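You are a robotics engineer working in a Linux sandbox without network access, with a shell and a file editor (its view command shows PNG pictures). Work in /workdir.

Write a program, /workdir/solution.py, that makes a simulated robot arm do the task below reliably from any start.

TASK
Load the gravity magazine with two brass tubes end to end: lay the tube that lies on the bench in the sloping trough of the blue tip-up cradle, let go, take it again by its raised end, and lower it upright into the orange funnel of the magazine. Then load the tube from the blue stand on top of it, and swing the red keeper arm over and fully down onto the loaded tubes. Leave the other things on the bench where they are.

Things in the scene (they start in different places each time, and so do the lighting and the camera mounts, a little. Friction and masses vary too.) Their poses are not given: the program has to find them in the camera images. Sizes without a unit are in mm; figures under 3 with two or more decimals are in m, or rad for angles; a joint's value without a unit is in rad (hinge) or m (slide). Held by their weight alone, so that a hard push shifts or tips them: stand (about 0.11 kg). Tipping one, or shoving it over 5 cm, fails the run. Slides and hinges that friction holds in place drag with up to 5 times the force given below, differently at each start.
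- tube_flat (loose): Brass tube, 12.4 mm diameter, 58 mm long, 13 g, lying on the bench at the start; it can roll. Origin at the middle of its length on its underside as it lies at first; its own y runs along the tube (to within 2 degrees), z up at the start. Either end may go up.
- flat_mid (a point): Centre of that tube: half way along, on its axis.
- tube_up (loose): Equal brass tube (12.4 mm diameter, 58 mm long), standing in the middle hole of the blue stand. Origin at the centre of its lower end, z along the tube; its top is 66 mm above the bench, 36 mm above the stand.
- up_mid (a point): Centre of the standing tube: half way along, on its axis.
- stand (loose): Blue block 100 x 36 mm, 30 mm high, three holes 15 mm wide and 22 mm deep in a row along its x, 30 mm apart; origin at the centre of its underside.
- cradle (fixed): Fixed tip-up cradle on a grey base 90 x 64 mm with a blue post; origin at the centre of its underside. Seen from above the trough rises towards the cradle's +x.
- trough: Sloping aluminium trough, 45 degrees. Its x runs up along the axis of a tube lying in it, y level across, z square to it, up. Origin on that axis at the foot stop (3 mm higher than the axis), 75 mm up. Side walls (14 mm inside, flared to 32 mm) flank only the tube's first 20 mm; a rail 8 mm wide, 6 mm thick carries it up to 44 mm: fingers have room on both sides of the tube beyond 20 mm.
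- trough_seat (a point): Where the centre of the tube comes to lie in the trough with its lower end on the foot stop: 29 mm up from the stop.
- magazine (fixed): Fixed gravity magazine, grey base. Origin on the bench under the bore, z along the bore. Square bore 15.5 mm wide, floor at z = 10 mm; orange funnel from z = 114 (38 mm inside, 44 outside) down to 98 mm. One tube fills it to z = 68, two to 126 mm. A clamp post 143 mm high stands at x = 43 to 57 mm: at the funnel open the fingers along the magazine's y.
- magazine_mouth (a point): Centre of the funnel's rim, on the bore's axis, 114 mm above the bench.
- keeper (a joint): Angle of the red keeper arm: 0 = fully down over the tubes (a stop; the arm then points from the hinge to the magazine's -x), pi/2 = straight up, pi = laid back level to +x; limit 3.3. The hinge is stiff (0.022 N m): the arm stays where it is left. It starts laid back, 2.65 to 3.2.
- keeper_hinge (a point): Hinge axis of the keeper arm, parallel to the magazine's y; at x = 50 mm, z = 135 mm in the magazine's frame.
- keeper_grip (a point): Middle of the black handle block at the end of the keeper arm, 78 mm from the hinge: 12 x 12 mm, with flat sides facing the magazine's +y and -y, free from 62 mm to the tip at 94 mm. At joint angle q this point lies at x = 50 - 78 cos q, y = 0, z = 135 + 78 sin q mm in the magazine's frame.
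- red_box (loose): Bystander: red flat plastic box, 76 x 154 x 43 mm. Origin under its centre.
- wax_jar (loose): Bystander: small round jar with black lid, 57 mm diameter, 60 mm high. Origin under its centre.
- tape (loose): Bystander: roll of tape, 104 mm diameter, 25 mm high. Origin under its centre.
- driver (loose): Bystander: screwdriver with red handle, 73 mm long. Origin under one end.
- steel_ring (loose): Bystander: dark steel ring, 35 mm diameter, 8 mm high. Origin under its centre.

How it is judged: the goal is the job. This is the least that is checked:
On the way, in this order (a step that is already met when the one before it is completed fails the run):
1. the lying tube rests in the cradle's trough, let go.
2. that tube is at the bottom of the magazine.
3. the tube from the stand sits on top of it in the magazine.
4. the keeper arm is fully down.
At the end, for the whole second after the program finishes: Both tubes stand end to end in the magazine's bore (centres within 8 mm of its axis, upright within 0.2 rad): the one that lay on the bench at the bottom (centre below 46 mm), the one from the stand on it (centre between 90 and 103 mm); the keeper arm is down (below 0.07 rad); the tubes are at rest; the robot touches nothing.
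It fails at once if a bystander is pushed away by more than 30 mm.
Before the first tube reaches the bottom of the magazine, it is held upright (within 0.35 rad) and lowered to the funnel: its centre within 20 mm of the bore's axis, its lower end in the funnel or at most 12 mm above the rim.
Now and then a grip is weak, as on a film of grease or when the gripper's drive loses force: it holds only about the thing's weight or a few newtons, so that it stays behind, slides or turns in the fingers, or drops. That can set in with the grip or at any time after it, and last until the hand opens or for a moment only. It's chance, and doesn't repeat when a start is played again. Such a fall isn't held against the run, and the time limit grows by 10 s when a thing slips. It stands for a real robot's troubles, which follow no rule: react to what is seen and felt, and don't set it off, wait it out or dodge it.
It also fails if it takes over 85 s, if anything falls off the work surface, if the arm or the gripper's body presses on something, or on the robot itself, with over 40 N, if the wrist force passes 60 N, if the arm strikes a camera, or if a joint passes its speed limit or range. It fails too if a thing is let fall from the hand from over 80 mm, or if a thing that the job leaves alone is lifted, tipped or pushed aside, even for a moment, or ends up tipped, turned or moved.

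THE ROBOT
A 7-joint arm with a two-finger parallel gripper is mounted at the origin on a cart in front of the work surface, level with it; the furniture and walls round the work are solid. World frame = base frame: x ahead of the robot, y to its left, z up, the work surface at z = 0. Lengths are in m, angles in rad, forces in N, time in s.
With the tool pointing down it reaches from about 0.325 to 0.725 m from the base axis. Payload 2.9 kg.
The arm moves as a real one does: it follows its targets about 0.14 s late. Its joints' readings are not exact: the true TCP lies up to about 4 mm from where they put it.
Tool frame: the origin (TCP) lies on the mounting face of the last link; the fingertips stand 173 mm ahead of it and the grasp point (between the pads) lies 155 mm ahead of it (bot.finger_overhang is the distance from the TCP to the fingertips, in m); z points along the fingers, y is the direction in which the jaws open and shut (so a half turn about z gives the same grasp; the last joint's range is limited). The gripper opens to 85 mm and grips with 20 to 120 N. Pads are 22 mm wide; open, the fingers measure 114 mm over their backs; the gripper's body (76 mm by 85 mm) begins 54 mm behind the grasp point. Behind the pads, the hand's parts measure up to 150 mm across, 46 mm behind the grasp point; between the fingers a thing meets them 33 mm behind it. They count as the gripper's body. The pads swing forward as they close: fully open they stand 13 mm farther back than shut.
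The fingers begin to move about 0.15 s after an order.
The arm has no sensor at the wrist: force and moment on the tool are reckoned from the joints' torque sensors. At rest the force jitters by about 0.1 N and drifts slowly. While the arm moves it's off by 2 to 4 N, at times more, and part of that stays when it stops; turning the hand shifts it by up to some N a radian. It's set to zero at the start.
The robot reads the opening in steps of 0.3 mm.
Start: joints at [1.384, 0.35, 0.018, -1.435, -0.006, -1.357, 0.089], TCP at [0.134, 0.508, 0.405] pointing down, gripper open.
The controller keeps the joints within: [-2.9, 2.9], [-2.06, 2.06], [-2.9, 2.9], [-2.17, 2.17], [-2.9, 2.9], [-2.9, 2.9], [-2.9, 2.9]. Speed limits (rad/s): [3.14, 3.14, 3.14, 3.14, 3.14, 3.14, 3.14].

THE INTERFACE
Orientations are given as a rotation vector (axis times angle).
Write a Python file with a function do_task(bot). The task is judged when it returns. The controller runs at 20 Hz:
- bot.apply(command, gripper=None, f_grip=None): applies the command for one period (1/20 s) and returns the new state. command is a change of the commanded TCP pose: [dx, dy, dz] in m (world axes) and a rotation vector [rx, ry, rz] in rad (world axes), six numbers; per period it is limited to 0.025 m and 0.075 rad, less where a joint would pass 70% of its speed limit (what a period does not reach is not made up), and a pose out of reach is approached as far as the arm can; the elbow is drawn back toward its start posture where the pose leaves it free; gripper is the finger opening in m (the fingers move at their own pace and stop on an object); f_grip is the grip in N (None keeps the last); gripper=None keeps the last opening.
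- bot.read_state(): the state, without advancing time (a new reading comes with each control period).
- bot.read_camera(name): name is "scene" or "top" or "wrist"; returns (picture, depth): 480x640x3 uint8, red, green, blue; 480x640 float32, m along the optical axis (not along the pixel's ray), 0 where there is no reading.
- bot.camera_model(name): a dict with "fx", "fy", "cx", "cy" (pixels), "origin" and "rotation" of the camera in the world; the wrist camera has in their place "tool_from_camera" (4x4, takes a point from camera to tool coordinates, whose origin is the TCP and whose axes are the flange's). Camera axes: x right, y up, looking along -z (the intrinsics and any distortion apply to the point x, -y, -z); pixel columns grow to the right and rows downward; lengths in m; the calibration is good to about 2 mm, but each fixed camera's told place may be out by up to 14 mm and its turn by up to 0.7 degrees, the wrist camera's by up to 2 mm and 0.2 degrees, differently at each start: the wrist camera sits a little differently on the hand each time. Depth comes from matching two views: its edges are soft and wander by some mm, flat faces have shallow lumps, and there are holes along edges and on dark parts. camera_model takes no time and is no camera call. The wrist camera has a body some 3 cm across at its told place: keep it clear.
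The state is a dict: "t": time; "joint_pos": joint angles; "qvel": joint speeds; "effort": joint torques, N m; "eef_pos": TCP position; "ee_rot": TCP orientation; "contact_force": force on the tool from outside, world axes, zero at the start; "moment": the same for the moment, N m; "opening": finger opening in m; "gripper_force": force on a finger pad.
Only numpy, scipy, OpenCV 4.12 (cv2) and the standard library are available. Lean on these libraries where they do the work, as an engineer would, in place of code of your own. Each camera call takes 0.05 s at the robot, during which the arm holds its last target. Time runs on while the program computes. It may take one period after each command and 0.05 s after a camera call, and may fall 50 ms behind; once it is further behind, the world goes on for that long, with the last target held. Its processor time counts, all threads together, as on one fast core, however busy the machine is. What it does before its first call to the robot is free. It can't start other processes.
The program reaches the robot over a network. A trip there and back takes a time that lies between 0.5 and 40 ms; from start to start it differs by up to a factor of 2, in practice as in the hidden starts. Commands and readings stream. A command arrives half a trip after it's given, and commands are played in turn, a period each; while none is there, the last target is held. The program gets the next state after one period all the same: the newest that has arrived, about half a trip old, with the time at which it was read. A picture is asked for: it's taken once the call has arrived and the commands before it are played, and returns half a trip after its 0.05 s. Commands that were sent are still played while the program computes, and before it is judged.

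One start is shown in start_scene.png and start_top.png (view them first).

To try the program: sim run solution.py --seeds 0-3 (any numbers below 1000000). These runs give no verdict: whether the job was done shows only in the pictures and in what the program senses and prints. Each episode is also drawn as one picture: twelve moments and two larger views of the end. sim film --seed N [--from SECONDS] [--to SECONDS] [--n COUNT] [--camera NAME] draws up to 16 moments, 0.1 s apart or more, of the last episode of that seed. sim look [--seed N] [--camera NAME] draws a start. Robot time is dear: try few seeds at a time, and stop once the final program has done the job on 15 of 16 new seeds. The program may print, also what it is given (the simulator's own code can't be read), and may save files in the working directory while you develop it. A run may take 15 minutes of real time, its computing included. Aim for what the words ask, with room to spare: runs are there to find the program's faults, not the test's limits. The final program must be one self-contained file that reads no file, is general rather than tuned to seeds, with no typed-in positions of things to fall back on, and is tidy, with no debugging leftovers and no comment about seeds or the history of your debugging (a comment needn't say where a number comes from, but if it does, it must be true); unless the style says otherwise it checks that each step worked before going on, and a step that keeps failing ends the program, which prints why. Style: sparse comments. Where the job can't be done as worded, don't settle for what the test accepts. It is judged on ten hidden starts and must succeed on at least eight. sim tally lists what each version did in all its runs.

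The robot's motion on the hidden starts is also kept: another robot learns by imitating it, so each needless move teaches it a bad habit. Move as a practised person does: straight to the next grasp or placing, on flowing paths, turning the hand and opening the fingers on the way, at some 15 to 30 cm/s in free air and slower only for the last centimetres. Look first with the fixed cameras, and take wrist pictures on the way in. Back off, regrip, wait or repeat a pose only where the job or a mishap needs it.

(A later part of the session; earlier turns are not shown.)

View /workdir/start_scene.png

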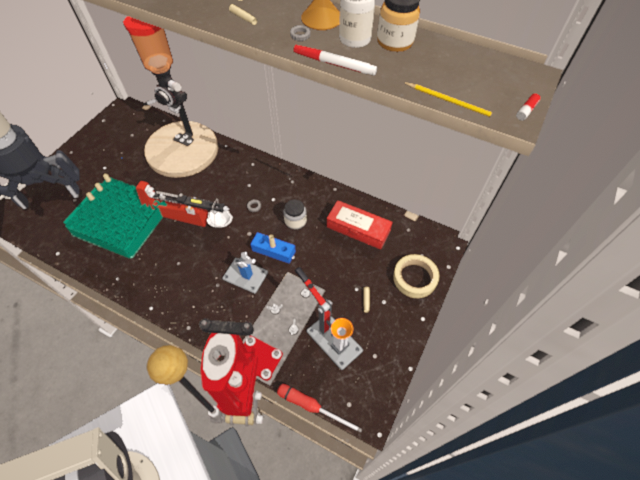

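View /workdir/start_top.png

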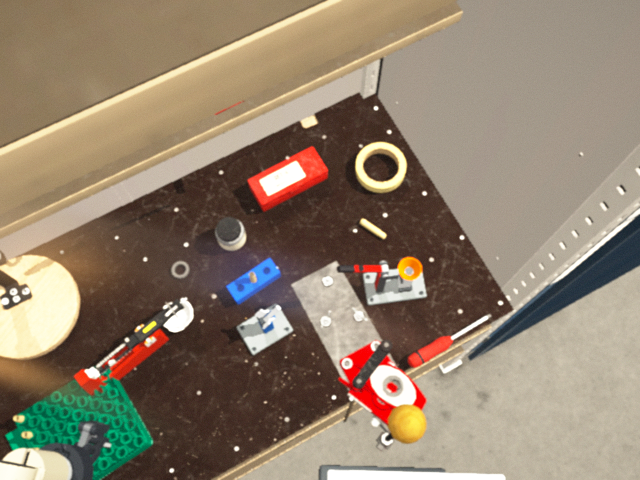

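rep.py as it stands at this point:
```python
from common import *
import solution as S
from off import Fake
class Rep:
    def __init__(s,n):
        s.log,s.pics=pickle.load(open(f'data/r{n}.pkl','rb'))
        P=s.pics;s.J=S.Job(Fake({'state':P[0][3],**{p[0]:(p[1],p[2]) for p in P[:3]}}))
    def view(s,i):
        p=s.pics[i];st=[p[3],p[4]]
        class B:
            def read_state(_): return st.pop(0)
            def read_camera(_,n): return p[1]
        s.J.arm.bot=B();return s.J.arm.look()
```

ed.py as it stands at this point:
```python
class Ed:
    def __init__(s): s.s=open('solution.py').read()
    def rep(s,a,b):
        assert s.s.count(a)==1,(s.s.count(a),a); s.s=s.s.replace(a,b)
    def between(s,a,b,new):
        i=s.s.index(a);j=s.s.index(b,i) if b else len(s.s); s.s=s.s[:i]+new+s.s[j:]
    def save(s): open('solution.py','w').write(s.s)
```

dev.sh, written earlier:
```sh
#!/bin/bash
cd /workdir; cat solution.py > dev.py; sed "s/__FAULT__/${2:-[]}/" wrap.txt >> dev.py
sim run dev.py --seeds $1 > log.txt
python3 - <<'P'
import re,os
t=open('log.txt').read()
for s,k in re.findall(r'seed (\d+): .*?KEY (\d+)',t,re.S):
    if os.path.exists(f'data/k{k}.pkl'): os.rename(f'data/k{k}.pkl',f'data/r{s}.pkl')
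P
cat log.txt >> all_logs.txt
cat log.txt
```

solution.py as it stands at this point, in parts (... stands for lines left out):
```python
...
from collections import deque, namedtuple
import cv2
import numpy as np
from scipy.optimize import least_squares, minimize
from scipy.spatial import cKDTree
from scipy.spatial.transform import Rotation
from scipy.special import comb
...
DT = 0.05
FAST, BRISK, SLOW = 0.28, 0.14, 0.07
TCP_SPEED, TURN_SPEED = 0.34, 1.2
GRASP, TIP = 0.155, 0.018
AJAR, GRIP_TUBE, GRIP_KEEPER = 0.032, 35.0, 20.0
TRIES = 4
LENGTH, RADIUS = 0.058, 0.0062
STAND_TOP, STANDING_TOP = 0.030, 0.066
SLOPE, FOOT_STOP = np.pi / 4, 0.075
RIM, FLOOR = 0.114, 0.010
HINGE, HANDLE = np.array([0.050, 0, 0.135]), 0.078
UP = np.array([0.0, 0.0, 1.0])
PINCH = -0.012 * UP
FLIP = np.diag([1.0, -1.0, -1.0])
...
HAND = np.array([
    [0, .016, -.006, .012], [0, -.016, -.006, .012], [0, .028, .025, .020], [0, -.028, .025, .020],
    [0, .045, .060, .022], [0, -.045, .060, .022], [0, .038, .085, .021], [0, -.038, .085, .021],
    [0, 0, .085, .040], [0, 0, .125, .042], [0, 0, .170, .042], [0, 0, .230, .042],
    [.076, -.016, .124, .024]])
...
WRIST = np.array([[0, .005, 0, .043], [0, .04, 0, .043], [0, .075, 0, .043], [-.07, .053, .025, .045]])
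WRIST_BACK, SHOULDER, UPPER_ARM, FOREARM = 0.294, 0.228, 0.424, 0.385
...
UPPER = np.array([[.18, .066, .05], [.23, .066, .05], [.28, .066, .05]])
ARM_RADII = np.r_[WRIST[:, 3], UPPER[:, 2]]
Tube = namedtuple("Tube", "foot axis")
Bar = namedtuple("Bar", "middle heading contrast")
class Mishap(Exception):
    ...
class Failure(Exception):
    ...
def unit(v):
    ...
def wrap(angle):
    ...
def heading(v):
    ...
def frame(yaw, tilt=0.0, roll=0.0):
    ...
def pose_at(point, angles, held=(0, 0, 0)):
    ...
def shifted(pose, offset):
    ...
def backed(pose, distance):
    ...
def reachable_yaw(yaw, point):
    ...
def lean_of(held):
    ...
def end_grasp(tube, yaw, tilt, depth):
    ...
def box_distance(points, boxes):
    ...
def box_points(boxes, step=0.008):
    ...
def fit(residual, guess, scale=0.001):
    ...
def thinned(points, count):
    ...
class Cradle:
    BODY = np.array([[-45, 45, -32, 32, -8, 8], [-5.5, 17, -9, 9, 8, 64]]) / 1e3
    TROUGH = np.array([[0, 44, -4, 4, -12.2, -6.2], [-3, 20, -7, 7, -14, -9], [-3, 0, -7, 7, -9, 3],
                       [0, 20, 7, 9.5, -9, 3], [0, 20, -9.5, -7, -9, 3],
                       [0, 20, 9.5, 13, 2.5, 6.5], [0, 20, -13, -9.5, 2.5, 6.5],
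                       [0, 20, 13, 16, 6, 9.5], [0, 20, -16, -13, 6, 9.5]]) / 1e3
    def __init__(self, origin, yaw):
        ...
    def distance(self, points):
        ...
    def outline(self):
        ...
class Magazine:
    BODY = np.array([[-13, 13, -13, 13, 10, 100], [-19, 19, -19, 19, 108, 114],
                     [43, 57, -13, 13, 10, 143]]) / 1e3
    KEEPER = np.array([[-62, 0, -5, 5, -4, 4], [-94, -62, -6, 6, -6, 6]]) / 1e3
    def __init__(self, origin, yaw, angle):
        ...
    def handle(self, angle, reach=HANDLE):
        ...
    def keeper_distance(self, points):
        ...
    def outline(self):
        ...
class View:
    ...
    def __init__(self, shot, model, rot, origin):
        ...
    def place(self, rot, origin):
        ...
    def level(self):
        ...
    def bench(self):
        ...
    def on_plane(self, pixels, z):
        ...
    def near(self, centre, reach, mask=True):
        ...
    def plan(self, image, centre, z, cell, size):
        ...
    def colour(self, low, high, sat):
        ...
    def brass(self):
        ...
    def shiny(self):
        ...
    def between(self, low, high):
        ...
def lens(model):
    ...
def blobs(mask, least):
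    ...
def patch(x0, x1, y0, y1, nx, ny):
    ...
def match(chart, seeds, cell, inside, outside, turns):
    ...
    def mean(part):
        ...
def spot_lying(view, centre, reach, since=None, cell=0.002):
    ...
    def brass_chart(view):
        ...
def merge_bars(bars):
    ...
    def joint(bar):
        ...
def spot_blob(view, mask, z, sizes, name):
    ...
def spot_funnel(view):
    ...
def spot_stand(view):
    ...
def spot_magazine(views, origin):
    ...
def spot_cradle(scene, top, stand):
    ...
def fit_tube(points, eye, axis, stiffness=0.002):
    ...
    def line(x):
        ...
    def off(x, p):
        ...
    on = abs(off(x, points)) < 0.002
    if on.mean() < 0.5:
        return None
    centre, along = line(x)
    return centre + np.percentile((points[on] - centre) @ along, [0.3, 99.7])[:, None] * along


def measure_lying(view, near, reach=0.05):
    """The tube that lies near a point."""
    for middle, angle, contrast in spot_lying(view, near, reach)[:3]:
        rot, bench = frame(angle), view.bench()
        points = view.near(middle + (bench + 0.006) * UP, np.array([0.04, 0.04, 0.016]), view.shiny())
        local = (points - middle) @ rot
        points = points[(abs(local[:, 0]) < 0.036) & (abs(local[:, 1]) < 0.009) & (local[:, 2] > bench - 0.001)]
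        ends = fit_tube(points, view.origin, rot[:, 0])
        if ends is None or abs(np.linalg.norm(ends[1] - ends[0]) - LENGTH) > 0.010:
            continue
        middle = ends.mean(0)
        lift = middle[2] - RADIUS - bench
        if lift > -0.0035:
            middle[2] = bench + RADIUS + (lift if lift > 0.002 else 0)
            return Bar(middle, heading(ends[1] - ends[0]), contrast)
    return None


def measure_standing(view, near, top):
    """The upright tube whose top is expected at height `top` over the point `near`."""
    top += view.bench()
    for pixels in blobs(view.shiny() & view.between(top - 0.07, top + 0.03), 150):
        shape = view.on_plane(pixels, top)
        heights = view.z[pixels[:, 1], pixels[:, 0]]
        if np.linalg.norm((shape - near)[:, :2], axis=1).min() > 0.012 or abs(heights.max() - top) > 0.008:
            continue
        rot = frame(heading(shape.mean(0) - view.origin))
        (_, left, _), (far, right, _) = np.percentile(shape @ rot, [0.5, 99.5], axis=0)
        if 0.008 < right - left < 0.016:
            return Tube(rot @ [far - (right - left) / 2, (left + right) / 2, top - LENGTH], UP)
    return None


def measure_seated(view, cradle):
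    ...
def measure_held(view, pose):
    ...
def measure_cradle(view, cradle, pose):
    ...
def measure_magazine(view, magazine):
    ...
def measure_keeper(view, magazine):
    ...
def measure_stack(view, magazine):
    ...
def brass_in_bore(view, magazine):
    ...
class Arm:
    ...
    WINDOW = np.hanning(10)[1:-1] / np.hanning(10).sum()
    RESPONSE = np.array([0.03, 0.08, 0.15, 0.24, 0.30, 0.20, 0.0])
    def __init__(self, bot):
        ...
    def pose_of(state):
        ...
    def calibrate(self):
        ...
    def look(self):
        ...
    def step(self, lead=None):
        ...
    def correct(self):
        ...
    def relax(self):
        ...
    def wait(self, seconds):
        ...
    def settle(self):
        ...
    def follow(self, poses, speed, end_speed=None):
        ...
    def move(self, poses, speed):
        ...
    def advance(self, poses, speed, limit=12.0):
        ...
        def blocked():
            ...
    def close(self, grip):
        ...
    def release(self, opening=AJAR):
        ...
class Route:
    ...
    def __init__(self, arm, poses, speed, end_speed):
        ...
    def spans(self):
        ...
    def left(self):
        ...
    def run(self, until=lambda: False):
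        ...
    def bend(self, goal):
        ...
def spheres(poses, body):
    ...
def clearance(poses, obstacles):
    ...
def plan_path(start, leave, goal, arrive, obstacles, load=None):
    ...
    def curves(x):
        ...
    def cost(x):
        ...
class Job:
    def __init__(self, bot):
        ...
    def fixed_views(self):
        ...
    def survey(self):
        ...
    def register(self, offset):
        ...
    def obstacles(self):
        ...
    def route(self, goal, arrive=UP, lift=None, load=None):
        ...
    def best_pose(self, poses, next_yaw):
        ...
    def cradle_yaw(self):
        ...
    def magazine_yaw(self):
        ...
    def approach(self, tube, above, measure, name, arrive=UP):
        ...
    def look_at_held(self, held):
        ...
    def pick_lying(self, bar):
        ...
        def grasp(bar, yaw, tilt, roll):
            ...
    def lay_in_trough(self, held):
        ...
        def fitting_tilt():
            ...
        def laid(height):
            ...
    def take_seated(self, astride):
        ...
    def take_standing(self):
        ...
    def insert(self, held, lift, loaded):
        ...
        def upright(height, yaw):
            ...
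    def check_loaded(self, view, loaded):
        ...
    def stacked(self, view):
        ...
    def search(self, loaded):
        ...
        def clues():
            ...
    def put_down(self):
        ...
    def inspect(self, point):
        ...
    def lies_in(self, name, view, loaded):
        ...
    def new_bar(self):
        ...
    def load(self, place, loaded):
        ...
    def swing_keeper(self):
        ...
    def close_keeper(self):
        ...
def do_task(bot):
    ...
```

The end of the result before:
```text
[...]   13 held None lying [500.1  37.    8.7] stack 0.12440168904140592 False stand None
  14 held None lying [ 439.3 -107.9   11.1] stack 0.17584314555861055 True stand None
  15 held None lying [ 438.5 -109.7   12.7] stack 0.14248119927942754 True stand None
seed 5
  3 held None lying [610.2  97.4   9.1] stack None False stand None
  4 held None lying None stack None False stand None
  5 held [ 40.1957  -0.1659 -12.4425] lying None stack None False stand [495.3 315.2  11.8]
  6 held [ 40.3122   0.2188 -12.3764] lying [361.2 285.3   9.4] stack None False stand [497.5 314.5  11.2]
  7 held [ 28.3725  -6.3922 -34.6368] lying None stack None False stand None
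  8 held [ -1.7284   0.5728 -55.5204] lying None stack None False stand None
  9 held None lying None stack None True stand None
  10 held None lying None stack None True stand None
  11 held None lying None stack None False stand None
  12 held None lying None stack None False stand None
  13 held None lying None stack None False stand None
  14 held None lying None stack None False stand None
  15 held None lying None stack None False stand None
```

```bash
cd /workdir; python3 - <<'E'
from rep import *
for n in (0,1,2,3,4,5):
  r=Rep(n);J=r.J
  for i in range(3,len(r.pics)):
    if r.pics[i][0]!='wrist': continue
    v,p=r.view(i);l=S.measure_lying(v,J.bars[0].middle if i<5 else p[:3],.13)
    if l:
        L=(v.points-l.middle)@S.frame(l.heading);k=(abs(L[...,0])<.026)&v.solid&(abs(L[...,2])<.02)
        b=k&(abs(L[...,1])<.005)&(L[...,2]>0)
        print(n,i,i<5,'c%.0f sat %.0f brass %.2f'%(l.contrast,v.sat[b].mean(),v.brass()[b].mean()),[round(float(np.median(L[k&(abs(L[...,1]-y)<.002)][:,2]))*1e3,1) for y in(-.012,.012)],round(np.percentile(L[b][:,2],80)*1e3,1))
E
```

```text
0 4 True c128 sat 65 brass 0.94 [-6.0, -6.1] 6.3
0 7 False c35 sat 6 brass 0.00 [0.6, 2.0] 2.7
0 8 False c38 sat 1 brass 0.00 [3.8, -4.4] 4.2
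0 9 False c39 sat 1 brass 0.00 [3.7, -3.5] 4.2
0 10 False c30 sat 4 brass 0.00 [-3.8, 1.2] 2.1
0 11 False c47 sat 6 brass 0.00 [-5.4, 1.9] 2.0
0 12 False c37 sat 0 brass 0.00 [3.9, -2.3] 4.2
0 13 False c34 sat 1 brass 0.00 [3.8, -4.9] 4.2
0 15 False c36 sat 0 brass 0.00 [-5.0, 3.4] 4.3
1 3 True c92 sat 31 brass 0.23 [-5.0, -5.7] 6.6
1 4 True c55 sat 11 brass 0.00 [-6.2, 15.6] 4.1
1 10 False c43 sat 11 brass 0.00 [3.5, -6.1] 4.6
1 11 False c53 sat 12 brass 0.00 [-3.0, 1.5] 1.8
1 14 False c38 sat 12 brass 0.00 [4.0, -5.7] 4.5
1 15 False c50 sat 67 brass 0.01 [-11.3, -11.6] 9.6
2 3 True c109 sat 48 brass 0.54 [-5.3, -5.6] 6.8
2 4 True c100 sat 45 brass 0.55 [-5.9, -6.1] 6.3
2 5 False c67 sat 33 brass 0.00 [0.1, 0.7] 4.3
2 7 False c39 sat 9 brass 0.00 [1.6, 2.1] 2.8
2 8 False c41 sat 1 brass 0.00 [-9.6, -9.9] 6.3
2 9 False c54 sat 2 brass 0.00 [-10.5, -10.4] 5.8
2 10 False c48 sat 9 brass 0.00 [-2.5, 1.6] 1.6
2 11 False c42 sat 1 brass 0.00 [-10.1, -10.1] 6.1
2 12 False c60 sat 1 brass 0.00 [-10.0, -9.8] 6.3
2 14 False c38 sat 1 brass 0.00 [-10.3, -10.1] 6.0
2 15 False c47 sat 5 brass 0.00 [3.3, -6.1] 4.0
3 3 True c120 sat 28 brass 0.13 [-5.5, -6.0] 6.4
3 7 False c55 sat 106 brass 0.00 [5.8, -11.3] 9.2
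3 8 False c42 sat 1 brass 0.00 [-10.2, -9.8] 5.8
3 9 False c60 sat 103 brass 0.00 [-12.4, nan] 9.1
3 10 False c41 sat 1 brass 0.00 [-10.4, -10.4] 6.1
3 11 False c44 sat 5 brass 0.00 [-5.6, 4.0] 4.6
3 12 False c44 sat 9 brass 0.00 [-5.4, 4.6] 4.8
4 4 True c60 sat 37 brass 0.56 [-5.8, -6.0] 6.3
4 13 False c31 sat 7 brass 0.00 [3.8, -6.2] 4.1
4 14 False c40 sat 0 brass 0.00 [-9.8, -9.3] 6.4
4 15 False c41 sat 0 brass 0.00 [-10.5, -10.6] 5.6
5 3 True c76 sat 8 brass 0.04 [-5.0, -5.6] 6.5
5 6 False c56 sat 13 brass 0.00 [2.1, -6.3] 2.4
numpy/_core/fromnumeric.py:3860: RuntimeWarning: Mean of empty slice.
  return _methods._mean(a, axis=axis, dtype=dtype,
numpy/_core/_methods.py:144: RuntimeWarning: invalid value encountered in scalar divide
  ret = ret.dtype.type(ret / rcount)
```

```bash
cd /workdir; python3 - <<'E'
from ed import Ed
e=Ed()
e.between("def measure_lying","def measure_standing",'''def measure_lying(view, near, reach=0.05):
    """The tube that lies near a point: a tinted, shiny ridge of a tube's size."""
    bench, shiny = view.bench(), view.shiny()
    for middle, angle, contrast in spot_lying(view, near, reach):
        rot = frame(angle)
        local = cv2.transform(view.points, np.c_[rot.T, -(middle + bench * UP) @ rot])
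        around = (cv2.inRange(local, (-0.036, -0.016, -0.012), (0.036, 0.016, 0.022)) > 0) & view.solid
        y, z = local[around][:, 1:].T
        body = (abs(y) < 0.009) & (z > -0.001)
        tube = body & shiny[around]
        ends = fit_tube(view.points[around][tube].astype(float), view.origin, rot[:, 0])
        if ends is None or abs(np.linalg.norm(ends[1] - ends[0]) - LENGTH) > 0.010:
            continue
        crest = np.percentile(z[tube], 85)
        flanks = max([np.median(side) for side in (z[y > 0.011], z[y < -0.011]) if len(side)], default=0)
        if crest > max(0.005, flanks + 0.003) and tube.sum() > 0.6 * body.sum() and view.sat[around][tube].mean() > 5:
            lift = crest - RADIUS if crest > RADIUS + 0.002 else 0
            return Bar(np.r_[ends.mean(0)[:2], bench + RADIUS + lift], heading(ends[1] - ends[0]), contrast)
    return None


''')
e.save()
E
python3 - <<'E'
from rep import *
import time
for n in (0,1,2,3,4,5):
  r=Rep(n);J=r.J
  for i in range(3,len(r.pics)):
    if r.pics[i][0]!='wrist': continue
    v,p=r.view(i);t=time.time();l=S.measure_lying(v,J.bars[0].middle if i<5 else p[:3],.05 if i<5 else .13)
    if l: print(n,i,l.middle,round(time.time()-t,3))
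E
./dev.sh 5-8 | grep -v -e 'close None' -e 'release None'
```

```text
0 4 [0.6191 0.0896 0.0099] 0.013
1 3 [0.5833 0.0819 0.0093] 0.011
2 3 [0.6266 0.0951 0.0085] 0.01
2 4 [0.626  0.0977 0.0094] 0.012
3 3 [0.5907 0.0954 0.0097] 0.011
4 4 [0.626  0.1098 0.0081] 0.011
5 3 [0.6102 0.0974 0.0091] 0.011
seed 5: ran (26.57 s, 0.2 s of it while the program computed)
  peaks (forces smoothed over 0.04 s; joint_speed as a share of its limit): {'wrist_N': 14.79, 'joint_speed': 0.46}
  printed:
     0.27 pick_lying
       2.92 p3 lying: [610.9  97.4   9.2] 50.0 c81
       3.13 p4 lying: [610.3  96.9   9.1] 51.0 c105
       3.13- 3.88 advance True err [-0.7 -0.4  2.3] dF [ 0.3 -1.9  0.4] trim [-2.4  0.8 -1.3] open 32.1
     4.28 lay_in_trough
       5.80 p5 held: Tube [ 40.5   0.5 -12.2] [-100.    -0.    -1.4]
       5.80 p5 cradle: Cr [366.5 311.2   3.7] -51.4
       6.26 p6 held: Tube [ 40.6  -0.1 -12.1] [-100.     0.    -1.4]
       6.26 p6 cradle: Cr [366.9 311.3   3.1] -51.4
       6.26- 7.01 advance True err [-0.4  0.9  2.4] dF [-2.1  1.8 -0.3] trim [-1.9  0.4 -0.4] open 11.6
     7.26 take_seated
       8.32 p7 seated: Tube [367.7 312.3  76.2] [ 44.1 -55.3  70.7]
     9.62 insert
      11.53 p8 held: Tube [ -1.7   0.  -55.3] [  0.5   0.  100. ]
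      11.53 p8 magazine: Mag [499.1  15.1   3.1] 107.8 q=2.955
      11.53-12.47 advance True err [-0.   1.2  4. ] dF [2.3 1.2 0.5] trim [-2.3 -0.1  0.6] open 10.8
      13.04 p9 keeper: Mag [499.1  15.1   3.1] 108.8 q=2.791
      13.04 p9 stack: None
    13.04 take_standing
      14.56 p10 standing: Tube [497.4 314.6  10.3] [  0.   0. 100.]
      14.82 p11 standing: Tube [497.5 313.6  10.9] [  0.   0. 100.]
      14.82-15.62 advance True err [ 0.2 -1.8  2.6] dF [ 0.7  1.7 -1.6] trim [-3.  -0.2 -1.2] open 32.1
    16.02 insert
      17.98 p12 held: Tube [ -0.5  -1.1 -59.1] [  1.   0. 100.]
      17.98 p12 magazine: Mag [500.2  14.6   3.2] 108.8 q=2.791
      17.98-18.98 advance True err [-0.2  0.3  2.9] dF [-1.5 -0.6  2.2] trim [-1.7  0.5 -1. ] open 10.5
      19.53 p13 keeper: Mag [500.2  14.6   3.2] 109.3 q=2.802
      19.53 p13 stack: 0.12307623014785349
    19.53 close_keeper
    19.53 swing_keeper
      20.40 p14 keeper: Mag [500.2  14.6   3.2] 108.9 q=2.803
      20.40-21.20 advance True err [ 0.4 -2.   1.9] dF [ 1.2 -1.6  1.4] trim [-2.   0.1 -1.3] open 32.1
      23.21 p15 keeper: Mag [500.2  14.6   3.2] 108.9 q=0.628
      23.21-24.16 advance True err [ 0.6 -1.7  1.8] dF [ 1.5 -2.  -2.8] trim [-2.   0.8 -1.2] open 11.4
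      25.27 p16 keeper: Mag [500.2  14.6   3.2] 108.9 q=-0.016
    Both tubes are loaded and the keeper is down.
    KEY 40748
seed 6: ran (26.67 s, 0.35 s of it while the program computed)
  peaks (forces smoothed over 0.04 s; joint_speed as a share of its limit): {'wrist_N': 21.08, 'joint_speed': 0.42}
  printed:
     0.24 pick_lying
       3.00 p3 lying: [599.2  83.1  10.4] 146.7 c83
       3.25 p4 lying: [599.2  82.9  10.3] 147.6 c112
       3.25- 4.00 advance True err [-0.3 -1.2  3.1] dF [-1.  -0.1 -1.2] trim [-2.8 -1.4 -0.4] open 32.1
     4.40 lay_in_trough
       5.81 p5 held: Tube [ 40.1   0.1 -15.3] [-100.     0.     0.9]
       5.81 p5 cradle: Cr [398.5 295.    5.2] -54.0
       6.26 p6 held: Tube [ 40.2   0.  -15.3] [-100.     0.     0.7]
       6.31 p6 cradle: Cr [405.2 290.6   4. ] -54.3
       6.31- 7.16 advance True err [ 1.6 -2.7  2. ] dF [-7.9  5.4  6.6] trim [-1.6  0.2 -1.3] open 10.5
     7.41 take_seated
       8.42 p7 seated: Tube [404.9 289.4  77.7] [ 41.2 -57.5  70.7]
     9.77 insert
      11.62 p8 held: Tube [ -3.    0.2 -54.6] [  0.5   0.  100. ]
      11.62 p8 magazine: Mag [524.6  16.8   3.9] 96.2 q=3.028
      11.62-12.57 advance True err [-0.4  1.7  3.8] dF [ 0.4 -1.7  2.4] trim [-1.7  0.5  0.8] open 10.8
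      13.12 p9 keeper: Mag [524.6  16.8   3.9] 99.1 q=2.776
      13.12 p9 stack: None
    13.12 take_standing
      14.68 p10 standing: Tube [510.3 314.   12. ] [  0.   0. 100.]
      14.88 p11 standing: Tube [510.4 314.1  12. ] [  0.   0. 100.]
      14.88-15.68 advance True err [-0.2 -1.5  3. ] dF [ 0.3  0.6 -0.9] trim [-2.9 -0.4 -0.7] open 32.1
    16.07 insert
      18.13 p12 held: Tube [  1.   -1.4 -59.1] [ -0.6   0.  100. ]
      18.13 p12 magazine: Mag [524.7  16.4   4. ] 99.1 q=2.776
      18.13-19.18 advance True err [-0.1  0.7  1.5] dF [1.1 0.5 0. ] trim [-1.6  0.6 -0.8] open 10.5
      19.73 p13 keeper: Mag [524.7  16.4   4. ] 99.2 q=2.781
      19.73 p13 stack: 0.12389404186978936
    19.73 close_keeper
    19.73 swing_keeper
      20.59 p14 keeper: Mag [524.7  16.4   4. ] 98.9 q=2.783
      20.59-21.39 advance True err [-0.2 -2.   1.6] dF [ 1.  -0.4  0.5] trim [-2.4  0.1 -1.4] open 32.1
      23.29 p15 keeper: Mag [524.7  16.4   4. ] 98.9 q=0.715
      23.29-24.24 advance True err [ 0.2 -1.8  1.9] dF [ 3.6 -0.3 -2.8] trim [-2.2  0.8 -1.2] open 11.4
      25.30 p16 keeper: Mag [524.7  16.4   4. ] 98.9 q=0.010
    Both tubes are loaded and the keeper is down.
    KEY 83173
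seed 7: stopped at 22.29 s: the arm or the gripper's body pressed on something with over 40 N (arm upper on lever_press_c10) (22.29 s, 0.22 s of it while the program computed)
  peaks (forces smoothed over 0.04 s; joint_speed as a share of its limit): {'wrist_N': 11.36, 'joint_speed': 0.45}
  printed:
     0.25 pick_lying
       2.91 p3 lying: [625.7 104.    9.7] 164.6 c87
       3.17 p4 lying: [625.8 103.4   9.8] 165.0 c99
       3.17- 3.92 advance True err [-0.2 -0.6  2.8] dF [-0.7 -0.9  0.3] trim [-1.6  0.8 -1. ] open 32.1
     4.32 lay_in_trough
       6.47 p5 held: Tube [ 40.6   0.2 -12.1] [-100.     0.     0.8]
       6.47 p5 cradle: Cr [411.9 270.6   3.5] -53.9
       6.93 p6 held: Tube [ 40.4   0.  -12.1] [-100.    0.    1.]
       6.93 p6 cradle: Cr [411.1 270.8   3.3] -53.6
       6.93- 7.68 advance True err [-0.2  1.1  3. ] dF [-0.2  1.   1.3] trim [-2.3  0.7 -1.2] open 10.8
     7.93 take_seated
       8.94 p7 seated: Tube [411.3 271.1  78.3] [ 41.9 -56.9  70.7]
    10.29 insert
      12.05 p8 held: Tube [ -2.2  -1.8 -55.2] [  1.1   0.  100. ]
      12.05 p8 magazine: Mag [513.3  19.6   3.1] 100.3 q=3.051
      12.05-12.95 advance False err [-1.3  2.5 -6. ] dF [ 6.3  3.  -2.4] trim [-2.9 -0.2  0.1] open 10.8
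      14.12 p9 held: Tube [ -2.4  -1.4 -55.9] [  1.3   0.  100. ]
      14.12 p9 magazine: Mag [514.4  18.6   2.1] 100.3 q=3.051
      14.12-15.07 advance True err [ 0.3 -0.4  4.6] dF [3.2 0.1 1. ] trim [-2.4  1.2  0.5] open 10.8
      15.62 p10 keeper: Mag [514.4  18.6   2.1] 103.3 q=2.803
      15.62 p10 stack: None
    15.62 take_standing
      17.09 p11 standing: Tube [500.  295.   10.2] [  0.   0. 100.]
      17.30 p12 standing: Tube [500.6 294.   11. ] [  0.   0. 100.]
      17.30-18.10 advance True err [ 0.  -0.6  2.8] dF [-0.9  0.6 -0.1] trim [-2.3  0.9 -0.5] open 32.1
    18.50 insert
      19.00 MISHAP it slipped from the fingers
    Tube 2: it slipped from the fingers.
    19.00 search
      20.51 p13 standing: None
      20.51 p13 lying: None
    20.62 pick_lying
seed 8: ran (25.91 s, 0.13 s of it while the program computed)
  peaks (forces smoothed over 0.04 s; joint_speed as a share of its limit): {'wrist_N': 10.38, 'joint_speed': 0.48}
  printed:
     0.25 pick_lying
       2.92 p3 lying: [590.5  90.5   9.1] 113.6 c148
       3.12 p4 lying: [589.5  92.1   9.6] 113.3 c143
       3.12- 3.88 advance True err [ 0.1 -0.8  3.2] dF [ 0.2 -0.8 -0.8] trim [-2.7  1.3 -0.4] open 32.1
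     4.28 lay_in_trough
       5.63 p5 held: Tube [ 36.4  -0.1 -14.5] [-100.     0.    -0.2]
       5.63 p5 cradle: Cr [387.1 288.2   4.2] -72.4
       6.05 p6 held: Tube [ 36.3  -0.  -14.4] [-100.   -0.    0.]
       6.05 p6 cradle: Cr [386.9 289.9   3.7] -72.2
       6.05- 6.80 advance True err [-0.5  1.3  1.4] dF [0.8 2.2 0.5] trim [-1.2  0.  -1.1] open 10.5
     7.05 take_seated
       8.11 p7 seated: Tube [385.6 289.6  76.5] [ 21.6 -67.3  70.7]
     9.41 insert
      11.22 p8 held: Tube [ -1.6  -0.3 -54.8] [  0.2   0.  100. ]
      11.22 p8 magazine: Mag [499.2  24.1   4.1] 113.1 q=3.142
      11.22-12.17 advance True err [ 0.1 -0.8  3.3] dF [-1.1 -1.9  1.4] trim [-1.7  0.3  0.6] open 10.8
      12.73 p9 keeper: Mag [499.2  24.1   4.1] 115.2 q=3.164
      12.73 p9 stack: None
    12.73 take_standing
      14.04 p10 standing: Tube [500.8 292.8  11.6] [  0.   0. 100.]
      14.26 p11 standing: Tube [500.8 293.4  11. ] [  0.   0. 100.]
      14.26-15.06 advance True err [-0.2 -1.7  3.2] dF [-0.5  0.7 -0.1] trim [-2.8 -0.7 -1.1] open 32.1
    15.46 insert
      17.27 p12 held: Tube [ -0.9  -1.2 -58.9] [  0.7   0.  100. ]
      17.27 p12 magazine: Mag [500.7  23.    4. ] 115.2 q=3.164
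      17.27-18.32 advance True err [-0.2  0.5  1.6] dF [ 0.6 -0.  -0.4] trim [-1.6  0.6 -0.9] open 10.5
      18.88 p13 keeper: Mag [500.7  23.    4. ] 115.7 q=3.163
      18.88 p13 stack: 0.12287625661119819
    18.88 close_keeper
    18.88 swing_keeper
      19.74 p14 keeper: Mag [500.7  23.    4. ] 115.3 q=3.151
      19.74-20.49 advance True err [ 0.3 -2.2  3.1] dF [ 0.  -2.5  0.9] trim [-2.1 -0.2 -1.2] open 32.1
      22.65 p15 keeper: Mag [500.7  23.    4. ] 115.3 q=0.696
      22.65-23.50 advance True err [ 1.1 -2.4  3.7] dF [ 4.3 -0.2 -0.4] trim [-2.1  0.6 -1.1] open 11.4
      24.61 p16 keeper: Mag [500.7  23.    4. ] 115.3 q=-0.006
    Both tubes are loaded and the keeper is down.
    KEY 27696
seed 5 drawn, picture: /workdir/pics/film_38_5.png
seed 6 drawn, picture: /workdir/pics/film_38_6.png
seed 7 drawn, picture: /workdir/pics/film_38_7.png
seed 8 drawn, picture: /workdir/pics/film_38_8.png
4 run
```

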